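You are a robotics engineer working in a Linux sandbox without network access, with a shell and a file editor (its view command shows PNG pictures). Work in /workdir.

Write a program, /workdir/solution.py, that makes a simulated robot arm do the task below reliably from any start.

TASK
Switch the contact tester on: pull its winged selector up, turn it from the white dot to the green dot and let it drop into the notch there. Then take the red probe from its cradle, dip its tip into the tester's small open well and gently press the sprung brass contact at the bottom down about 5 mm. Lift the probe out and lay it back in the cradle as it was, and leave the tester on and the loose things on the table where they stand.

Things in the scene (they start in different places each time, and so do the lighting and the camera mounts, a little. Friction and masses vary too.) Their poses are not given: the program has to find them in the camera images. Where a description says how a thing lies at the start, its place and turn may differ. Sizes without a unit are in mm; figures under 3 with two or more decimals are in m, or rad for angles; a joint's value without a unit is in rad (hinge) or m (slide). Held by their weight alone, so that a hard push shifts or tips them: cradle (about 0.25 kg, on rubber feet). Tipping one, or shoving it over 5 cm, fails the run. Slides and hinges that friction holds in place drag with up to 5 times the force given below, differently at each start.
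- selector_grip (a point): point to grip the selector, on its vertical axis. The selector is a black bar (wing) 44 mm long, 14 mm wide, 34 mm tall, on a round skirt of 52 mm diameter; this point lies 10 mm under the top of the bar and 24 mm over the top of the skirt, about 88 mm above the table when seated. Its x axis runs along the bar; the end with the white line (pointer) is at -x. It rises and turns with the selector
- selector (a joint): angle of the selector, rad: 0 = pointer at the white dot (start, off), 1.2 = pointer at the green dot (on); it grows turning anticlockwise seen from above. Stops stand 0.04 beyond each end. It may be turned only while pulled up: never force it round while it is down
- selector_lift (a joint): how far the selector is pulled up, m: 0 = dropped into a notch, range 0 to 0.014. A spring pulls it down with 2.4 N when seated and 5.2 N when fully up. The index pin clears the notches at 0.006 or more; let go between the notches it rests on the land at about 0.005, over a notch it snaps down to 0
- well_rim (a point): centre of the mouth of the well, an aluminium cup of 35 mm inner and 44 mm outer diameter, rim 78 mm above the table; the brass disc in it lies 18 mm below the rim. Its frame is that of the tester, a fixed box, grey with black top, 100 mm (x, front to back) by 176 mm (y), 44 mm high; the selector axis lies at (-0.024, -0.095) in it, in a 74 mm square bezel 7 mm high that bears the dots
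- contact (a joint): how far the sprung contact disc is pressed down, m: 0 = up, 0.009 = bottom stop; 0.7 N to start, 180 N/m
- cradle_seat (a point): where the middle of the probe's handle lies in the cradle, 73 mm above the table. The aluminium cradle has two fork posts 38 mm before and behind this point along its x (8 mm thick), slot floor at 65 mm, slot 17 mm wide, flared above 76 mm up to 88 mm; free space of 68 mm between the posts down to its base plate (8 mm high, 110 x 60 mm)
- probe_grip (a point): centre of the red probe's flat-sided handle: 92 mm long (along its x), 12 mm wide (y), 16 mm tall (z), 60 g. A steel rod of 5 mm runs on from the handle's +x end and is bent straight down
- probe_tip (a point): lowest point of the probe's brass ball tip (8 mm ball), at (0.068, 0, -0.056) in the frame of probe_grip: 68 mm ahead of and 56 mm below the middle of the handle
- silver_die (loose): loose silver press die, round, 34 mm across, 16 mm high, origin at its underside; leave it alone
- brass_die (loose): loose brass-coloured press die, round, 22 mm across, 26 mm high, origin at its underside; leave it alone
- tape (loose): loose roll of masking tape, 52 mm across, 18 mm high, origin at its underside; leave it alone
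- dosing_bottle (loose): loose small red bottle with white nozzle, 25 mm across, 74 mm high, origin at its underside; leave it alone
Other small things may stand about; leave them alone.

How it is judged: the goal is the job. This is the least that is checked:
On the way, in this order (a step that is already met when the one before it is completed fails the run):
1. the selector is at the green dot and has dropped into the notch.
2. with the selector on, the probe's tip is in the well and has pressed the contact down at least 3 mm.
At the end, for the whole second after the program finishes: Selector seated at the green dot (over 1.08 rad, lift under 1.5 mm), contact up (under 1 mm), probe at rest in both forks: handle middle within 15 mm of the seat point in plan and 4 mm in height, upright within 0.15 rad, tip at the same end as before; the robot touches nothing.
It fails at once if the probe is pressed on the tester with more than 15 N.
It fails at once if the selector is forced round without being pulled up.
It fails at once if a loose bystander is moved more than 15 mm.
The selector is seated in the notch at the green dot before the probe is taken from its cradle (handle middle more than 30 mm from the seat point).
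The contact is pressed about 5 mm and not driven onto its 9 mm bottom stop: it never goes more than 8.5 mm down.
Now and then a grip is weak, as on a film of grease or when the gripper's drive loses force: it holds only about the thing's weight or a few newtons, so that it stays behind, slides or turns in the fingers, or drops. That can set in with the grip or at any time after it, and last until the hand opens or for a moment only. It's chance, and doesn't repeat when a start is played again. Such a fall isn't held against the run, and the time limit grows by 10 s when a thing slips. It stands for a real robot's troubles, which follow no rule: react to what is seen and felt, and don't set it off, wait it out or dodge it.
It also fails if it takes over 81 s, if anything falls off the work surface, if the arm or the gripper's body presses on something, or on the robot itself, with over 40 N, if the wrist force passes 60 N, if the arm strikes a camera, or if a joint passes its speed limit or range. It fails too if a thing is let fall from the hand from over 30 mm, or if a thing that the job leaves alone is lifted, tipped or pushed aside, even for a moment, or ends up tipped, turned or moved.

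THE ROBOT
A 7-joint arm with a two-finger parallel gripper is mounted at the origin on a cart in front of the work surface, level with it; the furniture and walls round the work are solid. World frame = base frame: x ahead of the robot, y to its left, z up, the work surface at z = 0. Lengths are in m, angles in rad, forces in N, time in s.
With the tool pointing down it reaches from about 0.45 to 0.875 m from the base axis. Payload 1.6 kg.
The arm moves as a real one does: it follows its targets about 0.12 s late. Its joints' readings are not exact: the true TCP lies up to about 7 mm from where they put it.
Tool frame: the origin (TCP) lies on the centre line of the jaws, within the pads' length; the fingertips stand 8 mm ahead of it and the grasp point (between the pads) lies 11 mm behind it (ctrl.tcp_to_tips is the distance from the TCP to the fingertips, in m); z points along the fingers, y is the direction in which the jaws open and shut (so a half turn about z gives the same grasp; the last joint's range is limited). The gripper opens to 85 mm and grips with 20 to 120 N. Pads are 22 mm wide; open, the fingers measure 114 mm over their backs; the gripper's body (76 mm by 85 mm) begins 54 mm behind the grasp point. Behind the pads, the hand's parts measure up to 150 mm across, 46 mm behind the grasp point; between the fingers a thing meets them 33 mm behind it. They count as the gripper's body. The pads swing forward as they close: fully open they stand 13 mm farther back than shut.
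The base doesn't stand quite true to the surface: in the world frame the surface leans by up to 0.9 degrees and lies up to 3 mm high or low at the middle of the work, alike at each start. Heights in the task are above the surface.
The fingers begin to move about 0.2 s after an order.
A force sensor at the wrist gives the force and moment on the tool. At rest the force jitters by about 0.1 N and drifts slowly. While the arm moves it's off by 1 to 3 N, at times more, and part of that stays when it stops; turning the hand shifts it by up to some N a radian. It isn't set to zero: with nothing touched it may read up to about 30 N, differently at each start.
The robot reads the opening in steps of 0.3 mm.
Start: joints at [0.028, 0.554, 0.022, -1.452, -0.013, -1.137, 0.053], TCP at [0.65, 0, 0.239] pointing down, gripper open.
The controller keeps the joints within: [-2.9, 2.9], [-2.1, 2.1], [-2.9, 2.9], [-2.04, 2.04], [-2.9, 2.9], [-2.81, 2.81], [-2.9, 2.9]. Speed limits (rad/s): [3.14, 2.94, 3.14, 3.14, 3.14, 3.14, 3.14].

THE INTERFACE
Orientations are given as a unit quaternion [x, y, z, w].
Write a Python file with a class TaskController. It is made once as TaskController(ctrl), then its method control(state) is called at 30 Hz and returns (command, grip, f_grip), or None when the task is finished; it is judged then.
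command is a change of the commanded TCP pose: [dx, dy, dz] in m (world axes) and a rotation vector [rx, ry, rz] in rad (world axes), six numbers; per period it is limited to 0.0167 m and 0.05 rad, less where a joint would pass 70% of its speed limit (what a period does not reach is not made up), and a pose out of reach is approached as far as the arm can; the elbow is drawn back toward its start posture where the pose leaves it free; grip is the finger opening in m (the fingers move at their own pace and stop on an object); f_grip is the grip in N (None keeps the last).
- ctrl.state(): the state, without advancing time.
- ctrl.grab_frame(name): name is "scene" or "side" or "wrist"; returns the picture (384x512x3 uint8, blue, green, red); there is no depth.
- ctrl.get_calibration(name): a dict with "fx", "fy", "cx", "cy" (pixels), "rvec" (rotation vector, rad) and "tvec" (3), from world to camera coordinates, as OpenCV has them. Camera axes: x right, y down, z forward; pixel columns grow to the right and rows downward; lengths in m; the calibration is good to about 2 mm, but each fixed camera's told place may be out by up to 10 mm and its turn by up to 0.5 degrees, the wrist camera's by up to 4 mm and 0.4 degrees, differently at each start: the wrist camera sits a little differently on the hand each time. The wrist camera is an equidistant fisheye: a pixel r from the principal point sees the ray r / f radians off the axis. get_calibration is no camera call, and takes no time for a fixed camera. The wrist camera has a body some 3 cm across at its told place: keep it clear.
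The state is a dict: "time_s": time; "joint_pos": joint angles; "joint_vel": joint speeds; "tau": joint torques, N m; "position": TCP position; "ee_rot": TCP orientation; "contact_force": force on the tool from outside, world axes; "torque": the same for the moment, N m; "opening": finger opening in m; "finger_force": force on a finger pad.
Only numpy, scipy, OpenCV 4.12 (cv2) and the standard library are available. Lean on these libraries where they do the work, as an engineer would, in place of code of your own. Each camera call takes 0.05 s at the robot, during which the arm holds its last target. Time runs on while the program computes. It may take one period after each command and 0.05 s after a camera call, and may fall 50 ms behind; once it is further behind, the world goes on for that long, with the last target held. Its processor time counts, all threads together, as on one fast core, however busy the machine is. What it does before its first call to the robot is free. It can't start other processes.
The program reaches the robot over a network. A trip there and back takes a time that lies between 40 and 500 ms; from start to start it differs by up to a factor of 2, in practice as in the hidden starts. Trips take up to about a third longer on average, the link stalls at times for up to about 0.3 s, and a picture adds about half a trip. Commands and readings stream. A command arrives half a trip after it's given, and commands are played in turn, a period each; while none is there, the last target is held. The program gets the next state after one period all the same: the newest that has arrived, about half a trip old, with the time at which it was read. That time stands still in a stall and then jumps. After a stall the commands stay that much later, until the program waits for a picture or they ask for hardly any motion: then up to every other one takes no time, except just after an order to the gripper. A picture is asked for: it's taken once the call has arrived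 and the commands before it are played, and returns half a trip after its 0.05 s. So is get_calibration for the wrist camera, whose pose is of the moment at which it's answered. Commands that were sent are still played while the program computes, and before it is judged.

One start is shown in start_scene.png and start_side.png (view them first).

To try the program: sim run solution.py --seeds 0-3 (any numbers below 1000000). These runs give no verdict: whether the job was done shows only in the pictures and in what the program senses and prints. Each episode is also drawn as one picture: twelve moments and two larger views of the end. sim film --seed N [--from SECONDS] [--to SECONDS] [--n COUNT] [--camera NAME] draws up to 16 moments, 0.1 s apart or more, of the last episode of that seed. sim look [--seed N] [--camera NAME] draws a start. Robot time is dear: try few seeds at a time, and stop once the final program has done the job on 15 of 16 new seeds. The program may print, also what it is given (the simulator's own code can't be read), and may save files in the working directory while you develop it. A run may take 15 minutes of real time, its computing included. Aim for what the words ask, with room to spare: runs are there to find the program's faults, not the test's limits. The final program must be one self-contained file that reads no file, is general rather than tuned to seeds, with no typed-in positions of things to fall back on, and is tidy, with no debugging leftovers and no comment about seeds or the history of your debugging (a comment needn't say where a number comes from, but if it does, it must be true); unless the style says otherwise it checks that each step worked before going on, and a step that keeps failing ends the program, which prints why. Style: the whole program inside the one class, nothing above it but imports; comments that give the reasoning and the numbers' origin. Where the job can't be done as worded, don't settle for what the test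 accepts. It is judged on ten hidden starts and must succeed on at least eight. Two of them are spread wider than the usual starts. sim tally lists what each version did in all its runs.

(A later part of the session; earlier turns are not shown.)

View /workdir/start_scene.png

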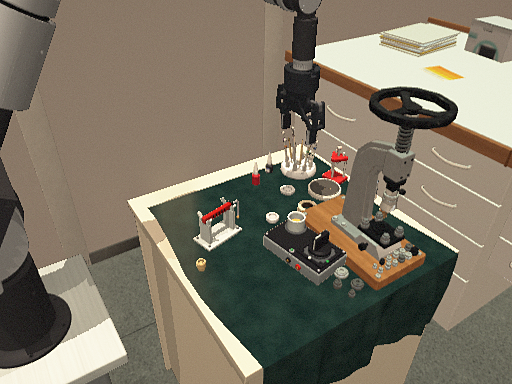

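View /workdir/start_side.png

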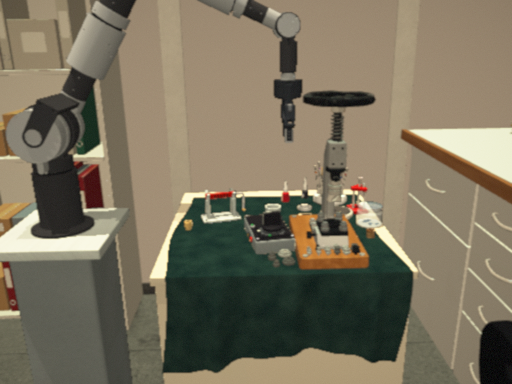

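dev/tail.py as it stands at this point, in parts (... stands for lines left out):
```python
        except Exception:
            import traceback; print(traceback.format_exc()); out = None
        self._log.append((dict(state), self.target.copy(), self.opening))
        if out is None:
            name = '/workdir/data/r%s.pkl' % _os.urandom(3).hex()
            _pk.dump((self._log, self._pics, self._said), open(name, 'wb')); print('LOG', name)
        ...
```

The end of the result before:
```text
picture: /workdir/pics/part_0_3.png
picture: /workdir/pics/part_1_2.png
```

View /workdir/pics/part_0_3.png

View /workdir/pics/part_1_2.png

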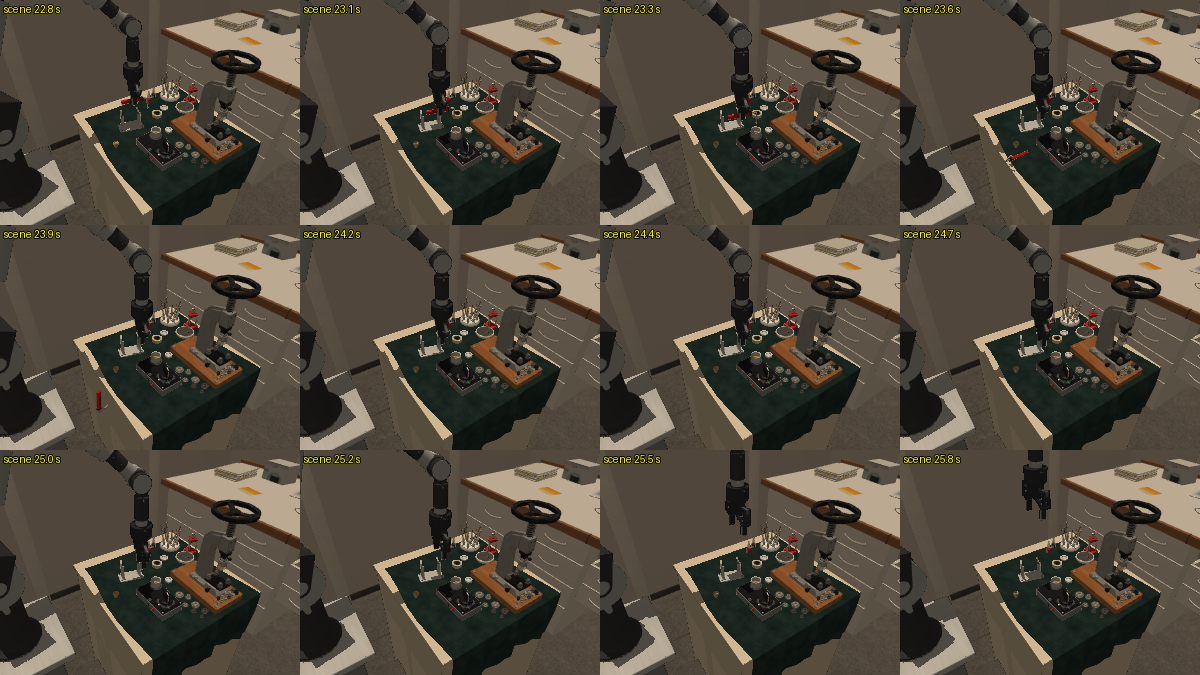

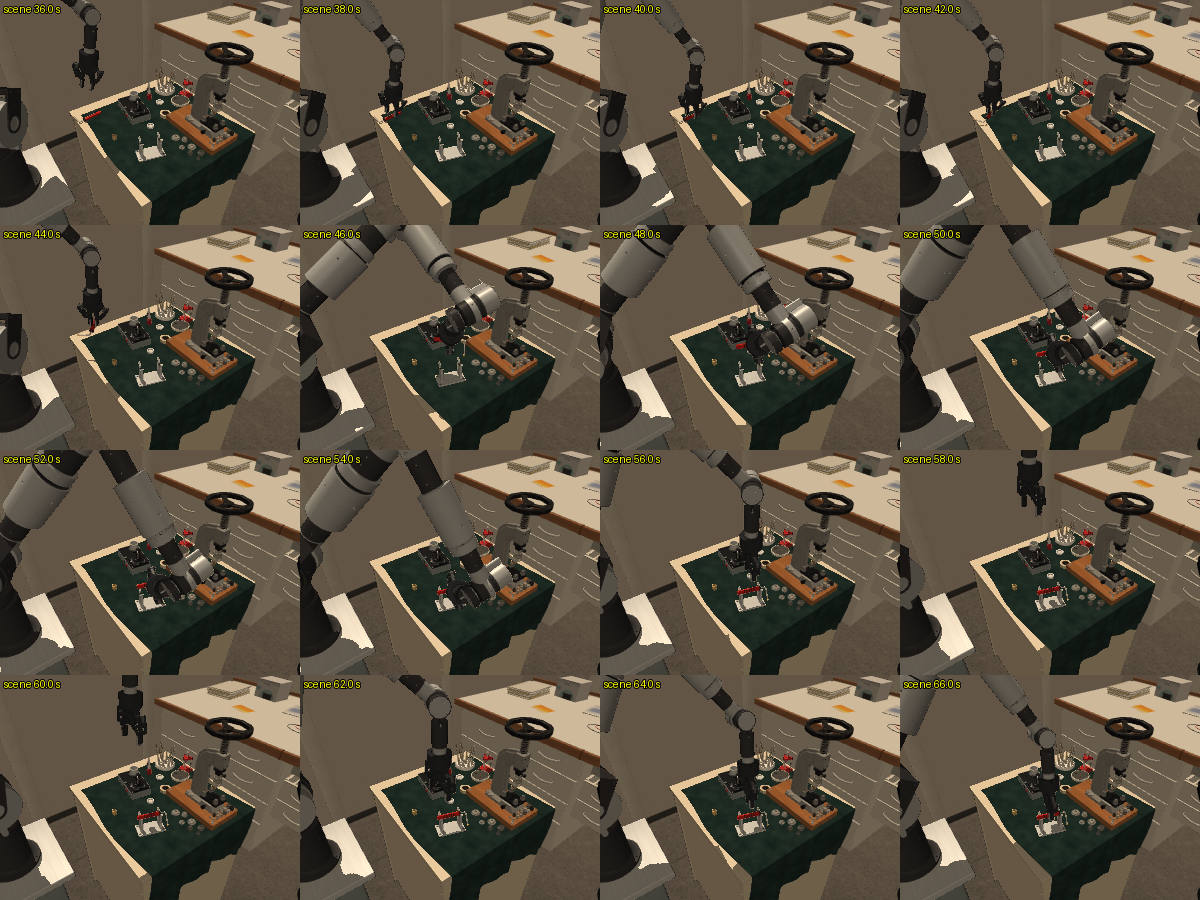

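```bash
cd /workdir; cp solution.py dev/v2_solution.py; cat > solution.py <<'E'
import itertools
from types import SimpleNamespace

import cv2
import numpy as np
from scipy.ndimage import map_coordinates
from scipy.optimize import least_squares
from scipy.spatial import cKDTree
from scipy.spatial.transform import Rotation


class TaskController:
    """Switches the contact tester on, presses its contact with the probe and lays the probe back.

    The job is written as generators that yield one pose command per period. Poses are 4x4
    matrices. The "hand" frame is the tool frame turned z-up, so that a hand which grips a thing
    from above has the thing's orientation. All places come from the wrist camera: it rides on
    the hand, so the error of the joint readings largely cancels between seeing and gripping.
    """

    RATE = 30
    FLIP = np.diag([1.0, -1.0, -1.0, 1.0])
    # Hand places for an overview. The first shows the whole front of the table; the others
    # look past the fingers when those hide something.
    OUTLOOKS = ((0.48, 0.0, 0.34), (0.46, 0.12, 0.34), (0.46, -0.12, 0.34), (0.53, 0.0, 0.38))

    # The tester, in the frame of the well's rim; from the task's description.
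    RIM_HEIGHT = 0.078
    DISC = np.array([0.0, 0.0, -0.018])
    SELECTOR = np.array([-0.024, -0.095, 0.010])
    ON = 1.2
    # Round marks on the tester as (centre, radius), triangulated from wrist pictures. The white
    # dot is left out because the selector half hides it from most sides.
    MARKS = {
        "screw back left": ((0.0193, 0.0304, -0.0333), 0.003),
        "screw front left": ((-0.0675, 0.0304, -0.0333), 0.003),
        "screw front right": ((-0.0675, -0.1309, -0.0333), 0.003),
        "screw back right": ((0.0193, -0.1309, -0.0333), 0.003),
        "lamp": ((-0.0665, -0.0503, -0.0322), 0.006),
        "green dot": ((-0.037, -0.1293, -0.0269), 0.0037),
        "disc": (DISC, 0.004),
    }
    # Inner end of the white pointer line from the selector's grip point, measured in pictures.
    POINTER = np.array([-0.0034, 0.0, 0.010])

    # The probe, in the frame of its handle's middle; from the task's description.
    SEAT_HEIGHT = 0.073
    TIP = np.array([0.068, 0.0, -0.056])
    BALL = np.array([0.068, 0.0, -0.052])
    # The red part of the handle as fitted to pictures: a bar with chamfered edges that ends
    # at the black collar. SECTION holds the (y, z) of its corners.
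    RED_REAR, RED_FRONT = -0.046, 0.040
    SECTION = np.array([(sy * y, sz * z) for y, z in ((0.0025, 0.008), (0.0058, 0.0046))
                        for sy in (-1, 1) for sz in (-1, 1)])
    # The steel rod puts the centre of mass about this far ahead of the middle (an estimate).
    BALANCE = 0.009
    # The probe's lowest point travels 12 mm above the tallest thing on its way, the selector.
    CLEAR_HEIGHT = 0.110

    class GiveUp(Exception):
        """A step has failed for good."""

    class Dropped(Exception):
        """The probe has left the fingers."""

    def __init__(self, ctrl):
        self.ctrl = ctrl
        self.state = None
        self.wrenches, self.pinches = [], []  # wrist and finger forces, one entry per period
        self.trip = None                      # network round trip
        self.target = None                    # commanded hand pose
        self.opening, self.squeeze = 0.085, 20.0
        self.K = None                         # wrist camera matrix
        self.told_mount = self.mount = None   # camera in the hand: as told, and as refined
        self.view = None                      # newest picture
        self.views = []                       # pictures in which the tester's marks were found
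        self.tester = self.seat = None        # well's rim; probe as it lay in the cradle
        self.seat_evidence = None             # how well its rod and ball showed there
        self.gripped = self.held = None       # probe in the hand: when gripped, and now
        self.girth = None                     # its apparent thickness when gripped
        self.pressed = False
        self.job = self.run()

    def control(self, state):
        self.state = state
        self.wrenches.append(np.r_[state["contact_force"], state["torque"]])
        self.pinches.append(state["finger_force"])
        try:
            return next(self.job), self.opening, self.squeeze
        except StopIteration:
            self.say("done: tester on, contact pressed, probe back in its cradle")
        except self.GiveUp as why:
            self.say(f"stopped: {why}")
        return None

    def say(self, text):
        print(f"{self.state['time_s']:5.1f} s  {text}")

    # ------------------------------------------------------------------------------ the job

    def run(self):
        self.connect()
        yield from self.survey()
        yield from self.switch_on()
        yield from self.test_contact()

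    def connect(self):
        """Asks for the camera's place in the hand; the call also times one network trip."""
        before = self.ctrl.state()["time_s"]
        told = self.ctrl.get_calibration("wrist")
        self.state = self.ctrl.state()
        self.trip = float(np.clip(self.state["time_s"] - before, 0.07, 0.5))
        self.K = np.array([[told["fx"], 0, told["cx"]], [0, told["fy"], told["cy"]], [0, 0, 1]])
        self.target = self.hand()
        self.mount = self.told_mount = np.linalg.inv(self.pose(told["tvec"], told["rvec"]) @ self.target)

    def survey(self):
        """Finds tester and probe to some 5 mm, enough to bring the camera close to each."""
        for place in self.OUTLOOKS:
            yield from self.glide(self.pose(place))
            view = yield from self.look()
            if self.tester is None:
                self.search_tester(view)
            if self.seat is None:
                self.search_probe(view)
            if self.tester is not None and self.seat is not None:
                return
        raise self.GiveUp("can't find the " + ("tester" if self.tester is None else "probe"))

    # ------------------------------------------------------------------------- the selector

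    def over_selector(self, angle, height):
        return self.tester @ self.pose(self.SELECTOR + (0, 0, height), (0, 0, angle))

    def switch_on(self):
        # Two pictures with the hand at both ends of the turn show where the hand's axis lies
        # in the camera. The told mount, up to 4 mm out, would make the turn bind.
        yield from self.inspect_selector(self.ON)
        angle = 0.0
        for _ in range(6):
            seen = self.read_selector((yield from self.inspect_selector(angle)))
            if seen is None:
                self.say("can't see the selector's pointer")
                continue
            angle, lift = seen
            self.say(f"selector at {angle:.2f} rad, {lift * 1000:.1f} mm up")
            seated = lift < 0.0028  # about halfway between notch (0) and land (5 mm)
            if seated and angle > self.ON - 0.1:
                return
            # In the off notch the angle is known; gripping askew there would twist the pin.
            start = (0.0, 0.0) if seated and angle < 0.2 else (min(angle, self.ON), 0.005)
            angle = yield from self.work_selector(*start)
            yield from self.release(0.04)
            yield from self.glide(self.pose((0, 0, 0.04)) @ self.target, limit=30)
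            self.opening = 0.085
        raise self.GiveUp("the selector won't go into the notch at the green dot")

    def inspect_selector(self, angle):
        """Takes a picture from above the selector and refines the tester's pose with it."""
        for back in (0.0, 0.02, 0.04):
            yield from self.travel(self.over_selector(angle, 0.06) @ self.pose((-back, 0, 0)))
            view = yield from self.look(0.1)
            if self.refine_tester(view):
                return view
        raise self.GiveUp("can't make out the tester from close by")

    def work_selector(self, angle, lift):
        """Grips, pulls, turns and lowers the selector. Returns the angle the hand got to."""
        # The TCP goes 8 mm under the grip point, which leaves the fingertips 8 mm over the skirt.
        self.opening = 0.04
        if not (yield from self.travel(self.over_selector(angle, lift - 0.008), speed=0.1, limit=8)):
            return angle
        idle = yield from self.feel()
        # The least grip force is ample for a 5 N spring and can force the least.
        if not 0.011 < (yield from self.close(20)) < 0.017:
            self.say("missed the selector's 14 mm bar")
            return angle
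        # 11 mm is well over the 6 mm that free the pin and short of the stop at 14 mm.
        yield from self.glide(self.target @ self.pose((0, 0, 0.011 - lift)), speed=0.03, limit=25)
        for _ in range(4):
            # Turn only when the spring's pull (4.6 N here) is felt and the pointer isn't seen low.
            seen = self.read_selector((yield from self.look()), angle)
            loaded = yield from self.feel(0.1)
            if self.grip_is_weak() or idle[2] - loaded[2] < 2.5 or (seen is not None and seen[1] < 0.008):
                self.say("the selector isn't held up firmly")
                break
            angle = yield from self.turn_selector(angle, loaded)
            if angle > self.ON - 0.001:
                yield from self.hold(0.2)
                yield from self.glide(self.target @ self.pose((0, 0, -0.0105)), speed=0.03)
                break
        return angle

    def turn_selector(self, first, loaded):
        """Turns toward the green dot until there, or until the selector slips or binds."""
        start, angle = self.target, first
        for share in self.ramp(0.4 + 1.3 * (self.ON - first)):
            felt = self.wrench(3) - loaded
            # A free turn takes under 0.1 N m. More means that the pin is caught: ease off.
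            if abs(felt[5]) > 0.25 or np.linalg.norm(felt[:2]) > 25:
                self.say("the selector binds")
                angle = max(first, angle - 0.25)
                yield from self.glide(start @ self.pose(turn=(0, 0, angle - first)), limit=50)
                break
            # Over the off notch even a small loss of pull matters, since the pin could re-enter.
            if self.grip_is_weak(1) or felt[2] > (1.3 if angle < 0.2 else 2.5):
                self.say("the selector's pull has eased")
                break
            angle = first + share * (self.ON - first)
            yield self.send(start @ self.pose(turn=(0, 0, angle - first)))
        return angle

    # ---------------------------------------------------------------------------- the probe

    def test_contact(self):
        """Each round starts from where the probe is seen to lie and ends with it in the cradle.

        A weak grip thus costs one round: the probe is laid back and gripped afresh.
        """
        probe = yield from self.measure_seat()
        for _ in range(7):
            try:
                if (yield from self.pick_up(probe)) and self.in_cradle(probe) and not self.pressed:
                    yield from self.dip()
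                if self.held is not None:
                    yield from self.lay_down()
                probe = yield from self.inspect_cradle()
            except self.Dropped:
                self.say("the probe has dropped out of the fingers")
                probe = None
                yield from self.back_off()
            if probe is None:
                probe = yield from self.find_fallen()
            if self.pressed and self.is_seated(probe):
                return
        raise self.GiveUp("the probe won't lie right in its cradle" if self.pressed else "can't press the contact")

    def height(self, point):
        """Height over the table, whose level and lean are taken from the tester."""
        return self.tester[:3, 2] @ (point - self.tester[:3, 3]) + self.RIM_HEIGHT

    def in_cradle(self, probe):
        return np.linalg.norm((probe - self.seat)[:3, 3]) < 0.025

    def is_seated(self, probe):
        shift, turn = self.change(self.seat, probe)
        return np.linalg.norm(shift[:2]) < 0.008 and abs(shift[2]) < 0.004 and np.linalg.norm(turn) < 0.13

    def is_sideways(self):
        """Whether the jaws hold the handle across its 16 mm, as when picked up off the table."""
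        return abs(self.held[1, 1]) < 0.5

    def look_at_seat(self, aside=0.0):
        self.opening = 0.06
        yield from self.travel(self.seat @ self.pose((0, aside, 0.08)))
        return (yield from self.look(0.1))

    def measure_seat(self):
        """Measures the probe's starting pose, to which it is later returned."""
        up = self.tester[:3, 2]
        self.seat[:3, :3] = Rotation.align_vectors(up, self.seat[:3, 2])[0].as_matrix() @ self.seat[:3, :3]
        self.seat[:3, 3] += up * (self.SEAT_HEIGHT - self.height(self.seat[:3, 3]))
        for aside in (0.0, 0.015, -0.03):
            view = yield from self.look_at_seat(aside)
            probe, _, gap = self.fit_probe([view], self.seat, (0.01, 0.01, 0.002, 0, 0, 0.2))
            if gap < 0.9:  # a clean outline fits to under 0.5 pixel
                self.seat, self.seat_evidence = probe, self.tip_evidence(view, probe)
                return probe
        raise self.GiveUp("can't make out the probe from close by")

    def inspect_cradle(self):
        """The probe's pose if it lies along the forks, upright or rolled; otherwise None."""
        view = yield from self.look_at_seat()
        probe, _, _ = self.fit_probe([view], self.seat, (0.01, 0.01, 0.002, 0, 0, 0.2))
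        probe, evidence = self.find_roll([view], probe)
        probe, _, gap = self.fit_probe([view], probe, (0.005, 0.005, 0.002, 0, 0, 0.1))
        return probe if gap < 1.5 and evidence > self.seat_evidence - 1.0 else None

    def pick_up(self, probe):
        """Grips the handle from above and raises it. Returns whether it is held firmly."""
        roll, pitch, yaw = Rotation.from_matrix(probe[:3, :3]).as_euler("xyz")
        quarter = np.clip(np.round(roll / (np.pi / 2)), -1, 1) * np.pi / 2
        # The closing pads square up a handle that is rolled or yawed by up to about 0.5 rad,
        # so the hand follows only the rest. The yaw is bounded by the last joint's range.
        askew = roll - quarter
        level = Rotation.from_matrix(self.seat[:3, :3]).as_euler("xyz")[0]
        lean = (level + askew - np.clip(askew, -0.5, 0.5), np.clip(pitch, -0.45, 0.45), np.clip(yaw, -2.5, 2.5))
        # In the cradle the handle goes deep between the pads, 26 mm from their tips. Elsewhere
        # the fingertips stop 2.5 mm short of its underside, as it may lie flat on something.
        cradled = self.in_cradle(probe)
        depth = 0.018 if cradled else -0.0045 if quarter else -0.0025
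        grasp = self.pose(self.apply(probe, (self.BALANCE, 0, 0)), Rotation.from_euler("xyz", lean).as_rotvec())
        grasp = grasp @ self.pose((0, 0, -depth))
        self.opening = 0.035
        if not cradled or np.linalg.norm((self.target - grasp)[:2, 3]) > 0.025:
            yield from self.glide(self.pose((0, 0, 0.15 - grasp[2, 3])) @ grasp)
        if cradled:
            arrived = yield from self.travel(grasp, speed=0.12, limit=8)
        else:
            arrived = (yield from self.travel(grasp @ self.pose((0, 0, 0.01)), speed=0.15, limit=6))
            arrived = arrived and (yield from self.set_down(grasp, 0.015)) < 0.005
        width = (yield from self.close(50)) if arrived else 0.0
        if not 0.009 < width < 0.019:
            self.say("missed the probe's handle")
            yield from self.back_off()
            return False
        yield from self.note_grip(probe, np.sign(roll) * np.pi / 2 if width > 0.014 else 0.0)
        # A first check while the probe is still within the forks, or just off the table.
        yield from self.glide(self.pose((0, 0, 0.012)) @ self.target, speed=0.06)
        if (yield from self.check_grip()):
            yield from self.rise()
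            return (yield from self.check_grip()) and not self.is_sideways()
        if not cradled:
            yield from self.set_down(grasp, 0.015)
            yield from self.back_off()
        return False

    def note_grip(self, probe, roll):
        """Records how the probe sits in the hand, as the reference for later checks."""
        view = yield from self.look(0)
        # The pads have centred and squared the handle; its place and pitch between them remain.
        held = np.linalg.inv(view.hand) @ probe
        self.held = self.pose(held[:3, 3] * (1, 0, 1), (0, -np.arcsin(held[2, 0]), 0)) @ self.pose(turn=(roll, 0, 0))
        slack = (0.003, 0, 0.002, 0, 0.02, 0) if self.is_sideways() else (0.003, 0.002, 0, 0, 0, 0.02)
        probe, self.girth, _ = self.fit_probe([view], view.hand @ self.held, slack)
        self.held = self.gripped = np.linalg.inv(view.hand) @ probe

    def check_grip(self, settle=0.1):
        """Looks at the probe in the hand and tracks any slip. Returns whether the grip is sound."""
        view = yield from self.look(settle)
        # It can only slide and turn in the plane of the pads.
        slack = (0.004, 0.01, 0, 0, 0, 0.2) if self.is_sideways() else (0.004, 0, 0.01, 0, 0.2, 0)
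        fits = []
        for pitch in (0.0, -0.5, 0.5):
            start = view.hand @ self.pose(turn=(0, pitch, 0)) @ self.held
            fits.append(self.fit_probe([view], start, slack, self.girth))
            if fits[-1][2] < 2.5:
                break
        probe, _, gap = min(fits, key=lambda fit: fit[2])
        held = np.linalg.inv(view.hand) @ probe
        if np.isinf(gap) or held[2, 3] < -0.04 or self.state["opening"] < 0.004:
            raise self.Dropped
        # The collar's edge is the sharpest tell-tale: in a sound grip it stays within 2 pixels,
        # while changing light alone moves the fitted pitch by up to 0.07 rad.
        was, now = (self.project(self.mount, self.apply(pose, (self.RED_FRONT, 0, 0))) for pose in (self.gripped, held))
        shift, turn = self.change(self.gripped, held)
        slipped = np.linalg.norm(now - was) > 3 or np.linalg.norm(shift) > 0.004 or np.linalg.norm(turn) > 0.13
        self.held = held if slipped else self.gripped
        if slipped:
            self.say(f"the probe has slipped {np.linalg.norm(shift) * 1000:.0f} mm and {turn[1]:.2f} rad in the fingers")
        elif self.grip_is_weak():
            self.say("the grip has gone weak")
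        return not (slipped or self.grip_is_weak())

    def rise(self):
        lowest = min(map(self.height, self.apply(self.target @ self.held, [self.TIP, (self.RED_REAR, 0, -0.008)])))
        yield from self.glide(self.pose((0, 0, max(self.CLEAR_HEIGHT - lowest, 0))) @ self.target, speed=0.15)

    def back_off(self):
        """Opens the hand and takes it straight up, clear of everything on the table."""
        self.held = None
        yield from self.hold(self.lag())
        yield from self.release(0.035)
        self.target = self.hand()
        yield from self.glide(self.pose((0, 0, max(0.15 - self.target[2, 3], 0))) @ self.target, limit=30)

    def press_heading(self):
        """The probe's yaw on the tester for the dip: as near to its yaw in the cradle as is safe."""
        # Beyond 0.4 rad the fingers would come down toward the selector.
        yaws = np.arange(-2.0, 0.41, 0.1)
        places = self.apply(self.tester, (self.BALANCE - self.TIP[0]) * np.c_[np.cos(yaws), np.sin(yaws), 0 * yaws])[:, :2]
        local = np.linalg.inv(self.tester) @ self.seat
        turning = np.abs(yaws - np.arctan2(local[1, 0], local[0, 0]))
        # Inside 0.46 m the elbow is at its limit and must swing out; inside 0.41 m the arm
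        # no longer follows exactly.
        reach = np.linalg.norm(places, axis=1)
        cramped = 10 * np.maximum(0.46 - reach, 0) + 80 * np.maximum(0.415 - reach, 0)
        crowded = 50 * np.maximum(0.09 - np.linalg.norm(places - self.seat[:2, 3], axis=1), 0)
        last_joint = yaws + np.arctan2(self.tester[1, 0], self.tester[0, 0]) - np.arctan2(places[:, 1], places[:, 0])
        return yaws[np.argmin(turning + cramped + crowded + 100 * (np.abs(last_joint) > 2.3))]

    def dip(self):
        """Carries the tip into the well, presses the contact and lifts the tip out again."""
        heading = self.press_heading()

        def tip_at(height):
            tip = self.tester @ self.pose(self.DISC + (0, 0, height), (0, 0, heading))
            return tip @ self.pose(-self.TIP) @ np.linalg.inv(self.held)

        arrived = yield from self.travel(tip_at(0.05), stop=self.grip_is_weak)
        if not (yield from self.check_grip(0)) or not arrived:
            return
        self.refine_tester(self.view)
        # The camera gives the disc's height to about 3 mm, so the slow part starts 6 mm over it.
        if (yield from self.travel(tip_at(0.006), speed=0.08, limit=4)):
            yield from self.press(tip_at(0)[2, 3])
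        yield from self.rise()
        yield from self.check_grip()

    def press(self, expected):
        """Creeps down until the tip is 5 mm under the level at which it met the disc.

        That level is the one for which the spring's law (0.7 N + 180 N/m) best explains all
        forces felt so far. The 0.7 N step marks it sharply against 0.1 N of jitter, and as the
        depth is counted from it, the network's delay causes no overshoot.
        """
        idle = (yield from self.feel(0.4))[2]
        levels = expected + np.arange(-0.009, 0.007, 0.0001)
        cost = 0.5 * ((levels - expected) / 0.002) ** 2
        step = min(0.005, 0.002 / self.lag()) / self.RATE  # at most 2 mm of travel under way
        settled = round(self.lag() * self.RATE)
        still = settled
        for _ in range(12 * self.RATE):
            height = self.state["position"][2]
            due = np.where(levels > height, 0.7 + 180 * (levels - height), 0)
            cost += 0.5 * ((self.wrench(1)[2] - idle - due) / 0.3) ** 2
            level = levels[np.argmin(cost)]
            if still >= settled:
                offset = height - self.target[2, 3]
            way = self.target[2, 3] + offset - (level - 0.0053)  # 0.3 mm for the give of the grip
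            if self.grip_is_weak() or still > settled + 9:
                break
            # Whatever the estimate says, 1.85 N (6.4 mm) is the end.
            if way > (0.0006 if still else 0.0001) and self.wrench(4)[2] - idle < 1.85:
                still = 0
                yield self.send(self.pose((0, 0, -min(way, step))) @ self.target)
            else:
                still += 1
                yield np.zeros(6)
        depth, force = level - height, self.wrench(9)[2] - idle
        # 5 mm take 1.6 N; much less means that the probe gave way instead of the disc.
        self.pressed = (yield from self.check_grip(0)) and depth > 0.004 and 1.2 < force < 2.3
        self.say(f"contact {'pressed' if self.pressed else 'not pressed properly:'} {depth * 1000:.1f} mm with {force:.1f} N")

    def lay_down(self):
        """Lowers the probe, however it sits in the hand, into the forks and lets go."""
        sideways = self.is_sideways()

        def probe_at(height):
            if sideways:
                # Upright would need a level hand, which doesn't fit over the table. Left 0.7 rad
                # short, the handle settles in the flared forks, and the next grip rights it.
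                tilt = self.pose((0, 0, 0.009), (0.7 * np.sign(self.held[2, 1]), 0, 0))
            else:
                # The hand leans to undo a slip in pitch; less toward the base, where reach ends.
                pitch = -np.arcsin(self.held[2, 0])
                tilt = self.pose(turn=(0, pitch - np.clip(pitch, -0.5, 0.25), 0))
            return self.seat @ self.pose((0, 0, height)) @ tilt @ np.linalg.inv(self.held)

        for attempt in range(3):
            if not self.in_cradle(self.target @ self.held):
                yield from self.travel(probe_at(self.CLEAR_HEIGHT - self.SEAT_HEIGHT - self.TIP[2]))
                yield from self.check_grip(0)
                # 26 mm up, the handle is still 3 mm over the forks' tops.
                yield from self.travel(probe_at(0.026), speed=0.15, limit=5)
            # Stopped a little short, it is within the flare and will slide home when let go.
            if (yield from self.set_down(probe_at(0), 0.025)) < 0.005 * (attempt + 1):
                break
            self.say("the probe has caught on the cradle")
            yield from self.rise()
        else:
            raise self.GiveUp("the probe won't go down into the forks")
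        self.held = None
        yield from self.release(0.035)
        yield from self.glide(self.target @ self.pose((0, 0, 0.05)), speed=0.15, limit=30)

    def find_fallen(self):
        """Locates a probe that lies anywhere, from an overview and two close pictures."""
        self.opening = 0.085
        for place in self.OUTLOOKS:
            yield from self.glide(self.pose(place))
            views = [(yield from self.look())]
            guesses = self.handle_guesses(views[0], 0.04, 0.04)[:2]
            if guesses:
                break
        else:
            raise self.GiveUp("can't see where the probe has fallen")
        # The close pictures lie 80 mm apart for depth, between the arm's inner reach and the
        # tall things at the back of the table.
        x, y, _ = guesses[0][:3, 3]
        for aside in (-0.04, 0.04):
            yield from self.glide(self.pose((np.clip(x - 0.04, 0.42, 0.57), y + aside, 0.19)))
            views.append((yield from self.look(0.3)))
        # The handle's middle is the point on the overview's ray that the close pictures agree on.
        eye = (views[0].hand @ self.mount)[:3, 3]
        ray = guesses[0][:3, 3] - eye
        middle = min((eye + ray * (z - eye[2]) / ray[2] for z in np.arange(0, 0.12, 0.005)),
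                     key=lambda point: sum(self.nearest_outline(view, point)[1] for view in views[1:]))
        found = []
        for start in guesses:  # the tip at one end, or at the other
            start[:3, 3] = middle
            found.append(self.find_roll(views, self.fit_probe(views, start, (0.03, 0.03, 0.03, 0, 0.5, 0.5))[0]))
        probe, _, gap = self.fit_probe(views, max(found, key=lambda entry: entry[1])[0], (0.01, 0.01, 0.01, 0, 0.2, 0.2))
        if gap > 3:
            raise self.GiveUp("can't make out how the fallen probe lies")
        self.say(f"probe found at {probe[:3, 3].round(3)}")
        return probe

    # ------------------------------------------------------------------- moving and feeling

    @staticmethod
    def pose(shift=(0, 0, 0), turn=(0, 0, 0)):
        matrix = np.eye(4)
        matrix[:3, :3] = cv2.Rodrigues(np.array(turn, float))[0]
        matrix[:3, 3] = shift
        return matrix

    @staticmethod
    def apply(pose, points):
        return np.asarray(points) @ pose[:3, :3].T + pose[:3, 3]

    @staticmethod
    def change(start, end):
        """Shift and rotation vector, in the outer frame's axes, from one pose to another."""
        return end[:3, 3] - start[:3, 3], Rotation.from_matrix(end[:3, :3] @ start[:3, :3].T).as_rotvec()

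    def hand(self):
        return self.pose(self.state["position"], Rotation.from_quat(self.state["ee_rot"]).as_rotvec()) @ self.FLIP

    def wrench(self, count):
        return np.mean(self.wrenches[-count:], axis=0)

    def grip_is_weak(self, count=6):
        """Whether the pads have pressed far less than ordered for the last periods."""
        return max(self.pinches[-count:]) < 0.6 * self.squeeze

    def lag(self):
        """Time until an order shows in the readings: the trip and twice the arm's 0.12 s."""
        return self.trip + 0.25

    def send(self, goal):
        # Fingers that have closed far beyond the handle's 12 mm hold nothing.
        if self.held is not None and self.state["opening"] < 0.004:
            raise self.Dropped
        step = np.concatenate(self.change(self.target, goal))
        self.target = goal
        return step

    def ramp(self, seconds):
        """Shares of a move per period, with a smooth start and stop; peak speed pi/2 of the mean."""
        count = int(np.ceil(max(seconds, 0.1) * self.RATE))
        return (1 - np.cos(np.pi * np.arange(1, count + 1) / count)) / 2

    def hold(self, seconds):
        for _ in range(round(seconds * self.RATE)):
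            yield np.zeros(6)

    def feel(self, seconds=0.2):
        """Mean wrench at rest. The sensor's zero wanders, so only differences are ever used."""
        yield from self.hold(seconds)
        return self.wrench(round(seconds * self.RATE))

    def glide(self, goal, speed=0.3, limit=15, stop=None):
        """Commands a straight move. Returns False if `stop` or a force over `limit` ended it."""
        start, idle = self.target, self.wrench(4)
        shift, turn = self.change(start, goal)
        way, angle = np.linalg.norm(shift), np.linalg.norm(turn)
        # 1.3 rad/s stays under the command limit of 1.5; the roots keep to 1 m/s^2 and 6 rad/s^2.
        for share in self.ramp(max(np.pi / 2 * max(way / speed, angle / 1.3), 2.2 * np.sqrt(way), 0.9 * np.sqrt(angle))):
            if stop is not None and stop():
                return False
            force = np.linalg.norm((self.wrench(3) - idle)[:3])
            if force > limit:
                self.say(f"move ended by a force of {force:.0f} N")
                return False
            step = self.pose(turn=share * turn) @ start
            step[:3, 3] = start[:3, 3] + share * shift
            yield self.send(step)
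        return True

    def travel(self, goal, speed=0.3, limit=15, stop=None):
        """Glides through free space, comes to rest and makes up what the joint limits took away."""
        for _ in range(4):
            if not (yield from self.glide(goal, speed, limit, stop)):
                return False
            yield from self.hold(self.lag())
            for _ in range(self.RATE):
                if np.abs(self.state["joint_vel"]).max() < 0.03:
                    break
                yield np.zeros(6)
            self.target = self.hand()
            shift, turn = self.change(self.target, goal)
            if np.linalg.norm(shift) < 0.002 and np.linalg.norm(turn) < 0.012:
                return True
        # Near the base the elbow's limit leaves a rest; a few mm are within every step's margin.
        if np.linalg.norm(shift) < 0.005 and np.linalg.norm(turn) < 0.04:
            return True
        raise self.GiveUp("the arm can't reach where it has to go")

    def set_down(self, goal, speed):
        """Lowers until the goal or a touch. Returns how far over the goal the hand stopped."""
        if not (yield from self.glide(goal, speed, limit=4)):
            # Take back the commands that were under way, so as not to go on pressing.
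            excess = self.state["position"][2] + 0.0005 - self.target[2, 3]
            yield from self.glide(self.pose((0, 0, excess)) @ self.target, limit=50)
        yield from self.hold(self.lag())
        return self.state["position"][2] - goal[2, 3]

    def close(self, force):
        """Closes until the pads bear, and returns the opening."""
        self.opening, self.squeeze = 0.0, force
        yield from self.hold(self.lag())
        for _ in range(self.RATE):
            if min(self.pinches[-4:]) > 0.6 * force:
                break
            yield np.zeros(6)
        return self.state["opening"]

    def release(self, opening):
        self.opening = opening
        for _ in range(2 * self.RATE):
            yield np.zeros(6)
            if self.state["opening"] > opening - 0.008:
                return
        raise self.GiveUp("the gripper won't open")

    # ------------------------------------------------------------------------------- seeing

    def look(self, settle=0.2):
        yield from self.hold(settle)
        image = self.ctrl.grab_frame("wrist").astype(np.float32)
        self.state = self.ctrl.state()
        self.view = SimpleNamespace(image=image, hand=self.hand(), marks={}, red=None, layers=None)
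        return self.view

    def project(self, camera, points):
        """Pixels of points. OpenCV's fisheye model without distortion is the equidistant one."""
        local = self.apply(np.linalg.inv(camera), points).reshape(-1, 1, 3)
        return cv2.fisheye.projectPoints(local, np.zeros(3), np.zeros(3), self.K, np.zeros(4))[0].reshape(-1, 2)

    def cast(self, camera, pixels, height):
        """Points at which the pixels' rays meet a level plane."""
        flat = cv2.fisheye.undistortPoints(np.array(pixels, float).reshape(-1, 1, 2), self.K, np.zeros(4))
        rays = np.c_[flat.reshape(-1, 2), np.ones(len(flat))] @ camera[:3, :3].T
        return camera[:3, 3] + rays * ((height - camera[2, 3]) / rays[:, 2:])

    def sample(self, layer, view, points):
        return map_coordinates(layer, self.project(view.hand @ self.mount, points).T[::-1], order=1)

    @staticmethod
    def brass(view):
        """Mask of brass colour; by ratios, so that it holds in the arm's shadow too."""
        blue, green, red = cv2.split(view.image)
        return ((blue < 0.6 * red) & (green > 0.55 * red) & (green < 1.05 * red) & (red > 60)).astype(np.float32)

    def search_tester(self, view):
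        """Finds the tester at any place and turn from the pattern of bright spots on its black top."""
        light = view.image.max(axis=2)
        ground = cv2.morphologyEx(light, cv2.MORPH_OPEN, cv2.getStructuringElement(cv2.MORPH_ELLIPSE, (13, 13)))
        peaks = cv2.GaussianBlur(light - ground, (0, 0), 1.2)
        spots = np.argwhere((peaks == cv2.dilate(peaks, np.ones((7, 7)))) & (peaks > 30) & (ground < 130))[:, ::-1]
        if len(spots) < 4:
            return
        # Places in plan are complex numbers here, so that a turn is a product.
        model = np.array([point for name, (point, _) in self.MARKS.items() if name != "disc"])
        plan = model[:, :2] @ [1, 1j]
        seen = [self.cast(view.hand @ self.mount, spots, self.RIM_HEIGHT + z)[:, :2] @ [1, 1j] for z in model[:, 2]]
        # Any two spots as far apart as two of the four screws propose a pose; all marks vote.
        turns, origins = [], []
        for a, b in itertools.combinations(range(4), 2):
            ratio = (seen[b][None, :] - seen[a][:, None]) / (plan[b] - plan[a])
            i, j = np.nonzero(np.abs(np.abs(ratio) - 1) < 0.04)
            turns.append(ratio[i, j] / np.abs(ratio[i, j]))
            origins.append((seen[a][i] + seen[b][j] - turns[-1] * (plan[a] + plan[b])) / 2)
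        turns, origins = np.concatenate(turns), np.concatenate(origins)
        score = np.zeros(len(turns))
        for mark, points in zip(plan, seen):
            due = origins + turns * mark
            gap = cKDTree(np.c_[points.real, points.imag]).query(np.c_[due.real, due.imag])[0]
            score += np.exp(-0.5 * (gap / 0.003) ** 2)
        # The winner must also show brass in the well, a dark top and marks of the right size.
        brass = cv2.blur(self.brass(view), (9, 9))
        for k in np.argsort(-score)[:150]:
            tester = self.pose((origins[k].real, origins[k].imag, self.RIM_HEIGHT), (0, 0, np.angle(turns[k])))
            top = self.apply(tester, [(-0.05, y, -0.034) for y in np.linspace(-0.04, 0.01, 5)])
            if self.sample(brass, view, self.apply(tester, self.DISC))[0] > 0.3 and np.median(self.sample(light, view, top)) < 130:
                if len(self.find_marks(view, tester, 0.005)) >= 4:
                    self.tester = tester
                    self.refine_tester(view)
                    return

    def find_marks(self, view, tester, reach):
        """Pixel centres of the marks that show whole within `reach` of where the pose puts them."""
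        camera = view.hand @ self.mount
        light = view.image.max(axis=2)
        copper = (view.image[..., 2] - view.image[..., 1]) / (view.image[..., 2] + 20)  # the disc's centre spot
        marks = {}
        for name, (point, radius) in self.MARKS.items():
            world = self.apply(tester, point)
            scale = self.K[0, 0] / np.linalg.norm(world - camera[:3, 3])
            centre = self.round_spot(copper if name == "disc" else light, self.project(camera, world)[0], radius * scale, reach * scale)
            if centre is not None:
                marks[name] = centre
        return marks

    @staticmethod
    def round_spot(layer, guess, radius, reach):
        """Centre of a bright round spot near a pixel. Several thresholds cope with any light."""
        if not (0 < guess[0] < layer.shape[1] and 0 < guess[1] < layer.shape[0]):
            return None
        middle, half = np.round(guess), int(radius + reach + 4)
        patch = cv2.getRectSubPix(layer, (2 * half + 1, 2 * half + 1), tuple(middle))
        patch = cv2.resize(cv2.GaussianBlur(patch, (0, 0), 0.6), None, fx=4, fy=4, interpolation=cv2.INTER_CUBIC)
        found = []
        for level in np.linspace(np.percentile(patch, 20), patch.max(), 10)[2:-2]:
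            for line in cv2.findContours((patch > level).astype(np.uint8), cv2.RETR_EXTERNAL, cv2.CHAIN_APPROX_NONE)[0]:
                line = ((line + 0.5) / 4 - 0.5 + middle - half).astype(np.float32)
                moments = cv2.moments(line)
                size = np.sqrt(moments["m00"] / np.pi)
                if 0.65 * radius < size < 1.3 * radius + 0.5 and size > 0.8 * cv2.minEnclosingCircle(line)[1]:
                    centre = np.array([moments["m10"], moments["m01"]]) / moments["m00"]
                    if np.linalg.norm(centre - guess) < reach:
                        found.append(centre)
        return np.median(found, axis=0) if len(found) >= 2 else None

    def refine_tester(self, view):
        """Adds a picture and fits the tester's pose and the camera's mount to all pictures so far."""
        view.marks = self.find_marks(view, self.tester, 0.008)
        if len(view.marks) < 3:
            return False
        self.views.append(view)
        # Marks are good to 0.3 pixel. The joints' error changes with the arm's pose, so pictures
        # count less the farther from here they were taken.
        sets = [(old.hand, [self.MARKS[name][0] for name in old.marks], np.array(list(old.marks.values())),
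                 0.3 + 4 * np.linalg.norm((old.hand - view.hand)[:3, 3])) for old in self.views]

        def unpack(x):
            return self.tester @ self.pose(x[:3], x[3:6]), self.told_mount @ self.pose(x[6:9], x[9:])

        def misfit(x):
            tester, mount = unpack(x)
            errors = [((self.project(hand @ mount, self.apply(tester, points)) - pixels) / sigma).ravel()
                      for hand, points, pixels, sigma in sets]
            # Priors from the stated tolerances: camera mount, table's lean, table and TCP height.
            priors = [x[6:9] / 0.002, x[9:] / 0.004, tester[:2, 2] / 0.015, [(tester[2, 3] - self.RIM_HEIGHT) / 0.006]]
            return np.concatenate(errors + priors)

        self.tester, self.mount = unpack(least_squares(misfit, np.zeros(12), loss="soft_l1", x_scale=0.001, ftol=1e-4).x)
        return True

    def read_selector(self, view, near=None):
        """The selector's (angle, lift) from its pointer, or None.

        A pattern of white line, dark flanks and dark beyond the line's inner end is tried at
        every angle and lift. The outer end isn't used: it can merge with a bright background.
        The camera looks 20 to 30 degrees aslant, so 5 mm of lift move the line by 3 to 6 pixels.
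        """
        line = [(x, 0, 0) for x in (-0.0008, -0.004, -0.008, -0.012, -0.015)]
        around = [(0.0008, 0, 0), (0.003, 0, 0)] + [(x, y, 0) for x in (-0.003, -0.009, -0.014) for y in (-0.0028, 0.0028)]
        angles = np.arange(-0.06, self.ON + 0.07, 0.02) if near is None else near + np.arange(-0.08, 0.09, 0.02)
        lifts = np.arange(-0.003, 0.0151, 0.0005)
        turned = np.array([self.apply(self.over_selector(angle, 0), self.POINTER + (line + around)) for angle in angles])
        # On a log scale the line's edge against black outweighs a shadow's edge across it.
        white = np.log(cv2.GaussianBlur(view.image.min(axis=2), (0, 0), 0.7) + 20)
        seen = self.sample(white, view, turned[:, None] + lifts[:, None, None] * self.tester[:3, 2])
        bright, dark = np.split(seen.reshape(len(angles), len(lifts), -1), [len(line)], axis=2)
        contrast = bright.min(axis=2) - dark.max(axis=2)
        best = np.unravel_index(np.argmax(contrast + bright.mean(axis=2) - dark.mean(axis=2)), contrast.shape)
        return (angles[best[0]], lifts[best[1]]) if contrast[best] > 0.15 else None

    @staticmethod
    def red_outlines(view):
        """Outlines of the red things in a picture, to a third of a pixel."""
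        if view.red is None:
            blue, green, red = cv2.split(view.image)
            redness = cv2.GaussianBlur((red - np.maximum(blue, green)) / (red + 15), (0, 0), 0.6)
            redness[green > blue + 0.17 * red] = 0  # wood and brass
            redness = cv2.morphologyEx(redness, cv2.MORPH_CLOSE, np.ones((7, 7)))  # the handle's black ribs
            mask = (cv2.resize(redness, None, fx=3, fy=3) > 0.4).astype(np.uint8)
            lines = cv2.findContours(mask, cv2.RETR_EXTERNAL, cv2.CHAIN_APPROX_NONE)[0]
            view.red = [(line[::3, 0] + 0.5) / 3 - 0.5 for line in lines if cv2.contourArea(line) > 9 * 120]
        return view.red

    def nearest_outline(self, view, point):
        """The red outline nearest to a point, and its middle's distance from it in pixels."""
        pixel = self.project(view.hand @ self.mount, point)[0]
        lines = [(line, np.linalg.norm(line.mean(axis=0) - pixel)) for line in self.red_outlines(view)]
        return min(lines, key=lambda entry: entry[1], default=(None, 1000.0))

    def handle_guesses(self, view, height, shortest):
        """Level poses for each long, slim red thing, longest first, each with the tip at both ends."""
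        found = []
        for line in self.red_outlines(view):
            plan = self.cast(view.hand @ self.mount, line, height)[:, :2].astype(np.float32)
            centre, sides, angle = cv2.minAreaRect(plan)
            if shortest < max(sides) < 0.115 and 0.007 < min(sides) < 0.4 * max(sides):
                yaw = np.radians(angle if sides[0] > sides[1] else angle - 90)
                found += [(max(sides), self.pose((*centre, height), (0, 0, yaw + end))) for end in (0, np.pi)]
        return [guess for _, guess in sorted(found, key=lambda entry: -entry[0])]

    def search_probe(self, view):
        # The outline lies about 4 mm over the handle's axis, and the collar takes 6 mm off its front.
        guesses = [guess @ self.pose((0.003, 0, -0.004)) for guess in self.handle_guesses(view, self.SEAT_HEIGHT + 0.004, 0.07)]
        best = max(guesses, key=lambda probe: self.tip_evidence(view, probe), default=None)
        if best is not None and self.tip_evidence(view, best) > 1.2:
            self.seat = best

    def tip_evidence(self, view, probe):
        """From 0 to 3: whether steel rod, brass ball and black collar show where a pose puts them."""
        if view.layers is None:
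            light, dim = view.image.max(axis=2), view.image.min(axis=2)
            steel = (dim > 0.75 * light) & (light > 70)
            ball = cv2.dilate(cv2.blur(self.brass(view), (3, 3)), np.ones((9, 9)))  # the rod hides its middle
            black = (light < 90) & (view.image[..., 1] < view.image[..., 2] + 8)    # dark, but not the green cloth
            view.layers = [layer.astype(np.float32) for layer in (steel, ball, black)]
        rod = [(x, 0, 0) for x in np.linspace(0.054, 0.066, 3)] + [(0.068, 0, z) for z in np.linspace(-0.01, -0.04, 6)]
        collar = [(0.044, y, z) for y, z in ((0, 0.004), (0, -0.004), (0.003, 0), (-0.003, 0))]
        return sum(self.sample(layer, view, self.apply(probe, points)).mean()
                   for layer, points in zip(view.layers, (rod, [self.BALL], collar)))

    def find_roll(self, views, probe):
        """Rolls a pose about the handle until rod and ball match. Returns it and its evidence."""
        rolls = np.arange(-22, 23) * 0.1
        poses = [probe @ self.pose(turn=(roll, 0, 0)) for roll in rolls]
        scores = np.array([np.mean([self.tip_evidence(view, pose) for view in views]) for pose in poses])
        # Of two about equally good answers, the unrolled one is the likelier.
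        best = np.argmax(scores + 0.3 * (rolls == 0))
        return poses[best], scores[best]

    def silhouette(self, camera, probe, girth):
        """Outline in the picture of the handle's red part."""
        # The collar stands proud and hides the front of the edges that face away from the camera.
        toward = self.apply(np.linalg.inv(probe), camera[:3, 3])[1:]
        facing = self.SECTION @ toward / np.linalg.norm(toward)
        along = np.linspace(self.RED_REAR, self.RED_FRONT - 0.45 * (facing.max() - facing), 4)
        corners = np.c_[along.ravel(), np.tile(self.SECTION * girth, (4, 1))]
        return cv2.convexHull(self.project(camera, self.apply(probe, corners)).astype(np.float32))

    def fit_probe(self, views, start, slack, girth=None):
        """Fits the handle's silhouette to red outlines. Returns pose, girth and mean gap in pixels.

        `slack` is the spread allowed along and about the probe's axes; 0 fixes one. Blur and light
        change the apparent girth, so unless given it is fitted too and doesn't bias the distance.
        """
        sets = []
        for view in views:
            line, distance = self.nearest_outline(view, start[:3, 3])
            if distance > 80:
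                continue
            if self.held is not None:
                # From the pads back, the finger on the camera's side hides that edge of the handle.
                x, y, _ = self.cast(self.mount, line, self.held[2, 3] + 0.008).T
                line = line[(x > 0.016) | ((x > -0.025) & (y * self.mount[1, 3] < 0))]
            if len(line) > 20:
                sets.append((view.hand @ self.mount, line[::1 + len(line) // 120].tolist()))
        if not sets:
            return start, 1.0, np.inf
        slack = np.r_[slack, 0.1 if girth is None else 0]
        free = np.nonzero(slack)[0]
        # The unknowns count in slacks from an origin of 10: SciPy's difference step is relative,
        # and OpenCV's single precision needs a step that is not tiny.
        origin = np.full(len(free), 10.0)

        def unpack(x):
            change = np.zeros(7)
            change[free] = (x - origin) * slack[free]
            return start @ self.pose(change[:3], change[3:6]), (girth or 1.0) + change[6]

        def gaps(x):
            hulls = [self.silhouette(camera, *unpack(x)) for camera, _ in sets]
            return np.array([cv2.pointPolygonTest(hull, point, True) for hull, (_, line) in zip(hulls, sets) for point in line])

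        x = origin
        for scale in (10.0, 0.7):  # first pull the ends in, then discount hidden parts
            x = least_squares(lambda x: np.r_[0.7 * gaps(x), x - origin], x, diff_step=1e-3,
                              loss="soft_l1", f_scale=scale, ftol=1e-3, max_nfev=25).x
        return *unpack(x), np.mean(np.minimum(np.abs(gaps(x)), 8))
E
python3 - <<'E'
s=open('dev/tail.py').read()
s=s.replace("    def control(self, state):",'''    def fit_probe(self, views, start, slack, girth=None):
        p, g, gap = super().fit_probe(views, start, slack, girth)
        a, b = self.change(np.eye(4), np.linalg.inv(start) @ p)
        self.say(f"   . fit {'hand' if self.held is not None else ''} {(a*1000).round(1)} {b.round(2)} g {g:.2f} gap {gap:.2f}"); return p, g, gap
    def find_roll(self, views, probe):
        p, e = super().find_roll(views, probe); self.say(f"   . roll {Rotation.from_matrix(p[:3,:3]).as_euler('xyz').round(2)} ev {e:.2f} {self.seat_evidence:.2f}"); return p, e
    def press(self, expected):
        yield from super().press(expected); self.say(f"   . end {(self.state['position'][2]-expected)*1000:.1f} r {np.hypot(*self.state['position'][:2]):.3f}")
    def set_down(self, goal, speed):
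        r = yield from super().set_down(goal, speed); self.say(f"   . short {r*1000:.1f}"); return r
    def read_selector(self, view, near=None):
        r = super().read_selector(view, near); self.say(f"   . sel {None if r is None else np.round(r,4)} marks {len(view.marks)}"); return r
    _weak = False; _saved = False
    def control(self, state):
        w = self.opening == 0 and len(self.pinches) > 3 and 0.008 < state['opening'] < 0.017 and state['finger_force'] < 0.6 * self.squeeze and (self._weak or min(self.pinches[-3:]) > 0.6 * self.squeeze)
        if w != self._weak: print(f"{state['time_s']:5.1f} s  ** WEAK {w} {state['finger_force']:.1f}"); self._weak = w''')
s=s.replace("        if out is None:","        if out is None or (state['time_s'] > 80 and not self._saved):\n            self._saved = True")
open('dev/tail.py','w').write(s)
E
cat > dev/t6.py <<'E'
from load import *
for s in map(int,sys.argv[1:]):
    c,V,pics,log,said=load(s); T,S=c.tester,c.seat; m=c.mount; c.tester=c.seat=None; c.mount=c.told_mount
    c.search_tester(V[0]); c.search_probe(V[0]); print(s,(c.tester-T)[:3,3]*1000,(c.seat-S)[:3,3]*1000); c.mount=m; c.tester=T
    i=[k for k,p in enumerate(pics) if .045<p['opening']<.065]
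    for k in i:
        p,g,gap=c.fit_probe([V[k]],S,(0.01, 0.01, 0.002, 0, 0, 0.2)); print('  ',(p-S)[:3,3]*1000,round(g,2),round(gap,2),c.find_roll([V[k]],p)[1])
E
python3 dev/t6.py 0 3 14 18; python3 -m pyflakes solution.py 2>/dev/null; ./go.sh 4,5,8 >/dev/null; sh f.sh
```

```text
0 [-4.005  0.352 -0.319] [-3.601 -0.162  1.223]
   [0.315 0.071 0.671] 0.98 0.33 2.8017406
   [1.431 0.891 1.059] 0.98 0.35 2.8480396
3 [-1.505  0.302 -2.73 ] [-2.381  0.573 -1.109]
   [ 0.242 -0.072  0.264] 0.99 0.28 3.0
14 [-3.508 -0.851 -0.934] [-1.135 -0.936 -0.614]
   [0.532 0.084 0.242] 0.98 0.4 2.8888888
   [1.589 0.093 0.488] 0.99 0.39 2.8873682
18 [-3.732 -1.403 -0.016] [-1.021 -2.583 -0.881]
   [0.369 0.06  0.112] 0.97 0.32 3.0
   [ 1.768  0.492 -0.029] 0.98 0.36 2.8888888
   [1.489 0.049 0.023] 0.98 0.33 2.9881809
seed 4: ran (38.51 s, 0.17 s of it while the program computed)
  peaks (forces smoothed over 0.04 s; joint_speed as a share of its limit): {'wrist_N': 7.45, 'joint_speed': 0.35}
      6.7 s     . sel [ 0.04  -0.001] marks 7
      6.7 s  selector at 0.04 rad, -1.0 mm up
      9.9 s     . sel [0.04   0.0105] marks 0
     14.6 s     . sel [1.2 0. ] marks 5
     14.6 s  selector at 1.20 rad, 0.0 mm up
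     17.8 s     . fit  [ 0.4 -1.5  0.8] [ 0.   -0.   -0.01] g 0.96 gap 0.33
     20.2 s     . fit hand [-0.7  0.3  0. ] [ 0. -0.  0.] g 1.02 gap 0.73
     20.8 s     . fit hand [ 0.2  0.  -0. ] [ 0.   -0.01 -0.  ] g 1.02 gap 0.73
     21.9 s     . fit hand [ 0.5  0.  -0.1] [-0.   -0.02  0.  ] g 1.02 gap 0.74
     24.2 s     . fit hand [ 1.4  0.  -1.4] [ 0.   -0.08  0.  ] g 1.02 gap 0.90
     28.9 s     . fit hand [ 1.3 -0.  -0.4] [ 0.   -0.05 -0.  ] g 1.02 gap 1.06
     28.9 s  contact pressed 5.2 mm with 1.4 N
     28.9 s     . end -5.7 r 0.491
     29.8 s     . fit hand [ 1.4  0.  -1.1] [ 0.   -0.07 -0.  ] g 1.02 gap 0.94
     32.1 s     . fit hand [ 0.5 -0.   0.2] [-0.   -0.01 -0.  ] g 1.02 gap 0.75
     35.1 s     . short 0.5
     37.1 s     . fit  [0.9 0.1 0.4] [ 0. -0. -0.] g 0.96 gap 0.37
     37.1 s     . roll [ 0.01 -0.02 -0.22] ev 2.08 2.00
     37.1 s     . fit  [ 0.  -0.   0.2] [ 0. -0.  0.] g 0.96 gap 0.37
     37.1 s  done: tester on, contact pressed, probe back in its cradle
seed 5: ran (39.67 s, 0.26 s of it while the program computed)
  peaks (forces smoothed over 0.04 s; joint_speed as a share of its limit): {'wrist_N': 8.2, 'joint_speed': 0.48}
      6.9 s     . sel [0.06  0.001] marks 6
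      6.9 s  selector at 0.06 rad, 1.0 mm up
     10.2 s     . sel [0.04  0.011] marks 0
     11.8 s  the selector binds
     12.7 s     . sel [0.7909 0.0125] marks 0
     16.4 s     . sel [1.2e+00 5.0e-04] marks 5
     16.4 s  selector at 1.20 rad, 0.5 mm up
     19.9 s     . fit  [-2.7  1.6  1. ] [-0.   -0.   -0.01] g 0.98 gap 0.43
     22.2 s     . fit hand [-0.2  0.2  0. ] [-0. -0.  0.] g 1.02 gap 0.86
     22.9 s     . fit hand [0.1 0.  0.1] [ 0.   -0.01 -0.  ] g 1.02 gap 0.75
     24.0 s     . fit hand [0.2 0.  0. ] [-0.   -0.01 -0.  ] g 1.02 gap 0.74
     25.8 s     . fit hand [ 0.4 -0.  -0. ] [ 0.   -0.02  0.  ] g 1.02 gap 0.69
     30.4 s     . fit hand [1.2 0.  0.7] [-0.   -0.05  0.  ] g 1.02 gap 0.92
     30.4 s  contact pressed 5.2 mm with 1.7 N
     30.4 s     . end -4.9 r 0.503
     31.3 s     . fit hand [0.9 0.  0.8] [ 0.   -0.03  0.  ] g 1.02 gap 0.75
     33.2 s     . fit hand [0.5 0.  1. ] [-0.   -0.02  0.  ] g 1.02 gap 0.79
     36.2 s     . short 0.5
     38.3 s     . fit  [0.2 0.2 0.1] [-0. -0. -0.] g 0.98 gap 0.40
     38.3 s     . roll [ 0.   -0.02 -0.31] ev 2.89 2.95
     38.3 s     . fit  [ 0. -0.  0.] [ 0.  0. -0.] g 0.98 gap 0.40
     38.3 s  done: tester on, contact pressed, probe back in its cradle
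seed 8: ran (39.96 s, 0.22 s of it while the program computed)
  peaks (forces smoothed over 0.04 s; joint_speed as a share of its limit): {'wrist_N': 7.42, 'joint_speed': 0.34}
      7.9 s     . sel [ 0.02   -0.0005] marks 7
      7.9 s  selector at 0.02 rad, -0.5 mm up
     11.2 s     . sel [0.04   0.0105] marks 0
     16.4 s     . sel [ 1.2e+00 -5.0e-04] marks 6
     16.4 s  selector at 1.20 rad, -0.5 mm up
     18.8 s     . fit  [ 4.1 -1.   1.2] [ 0.    0.   -0.01] g 0.97 gap 0.26
     21.2 s     . fit hand [-0.3  0.2  0. ] [-0.  0. -0.] g 1.02 gap 0.60
     21.8 s     . fit hand [ 0.2 -0.  -0.2] [ 0.   -0.02 -0.  ] g 1.02 gap 0.54
     23.0 s     . fit hand [ 0.3  0.  -0.1] [ 0.   -0.02 -0.  ] g 1.02 gap 0.46
     25.9 s     . fit hand [ 0.4 -0.  -0.4] [ 0.   -0.02  0.  ] g 1.02 gap 0.57
     30.7 s     . fit hand [ 1.6 -0.   0.7] [-0.   -0.06 -0.  ] g 1.02 gap 0.67
     30.7 s  contact pressed 5.6 mm with 1.7 N
     30.7 s     . end -5.9 r 0.570
     31.6 s     . fit hand [1.5 0.  0.8] [-0.   -0.05 -0.  ] g 1.02 gap 0.57
     33.5 s     . fit hand [0.8 0.  1.3] [ 0.   -0.02 -0.  ] g 1.02 gap 0.45
     36.5 s     . short 0.4
     38.5 s     . fit  [0.6 0.2 0.5] [0. 0. 0.] g 0.97 gap 0.26
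     38.5 s     . roll [ 0.   -0.02 -0.08] ev 2.79 2.75
     38.5 s     . fit  [ 0.1 -0.   0.2] [ 0.  0. -0.] g 0.97 gap 0.26
     38.5 s  done: tester on, contact pressed, probe back in its cradle
3 run
```

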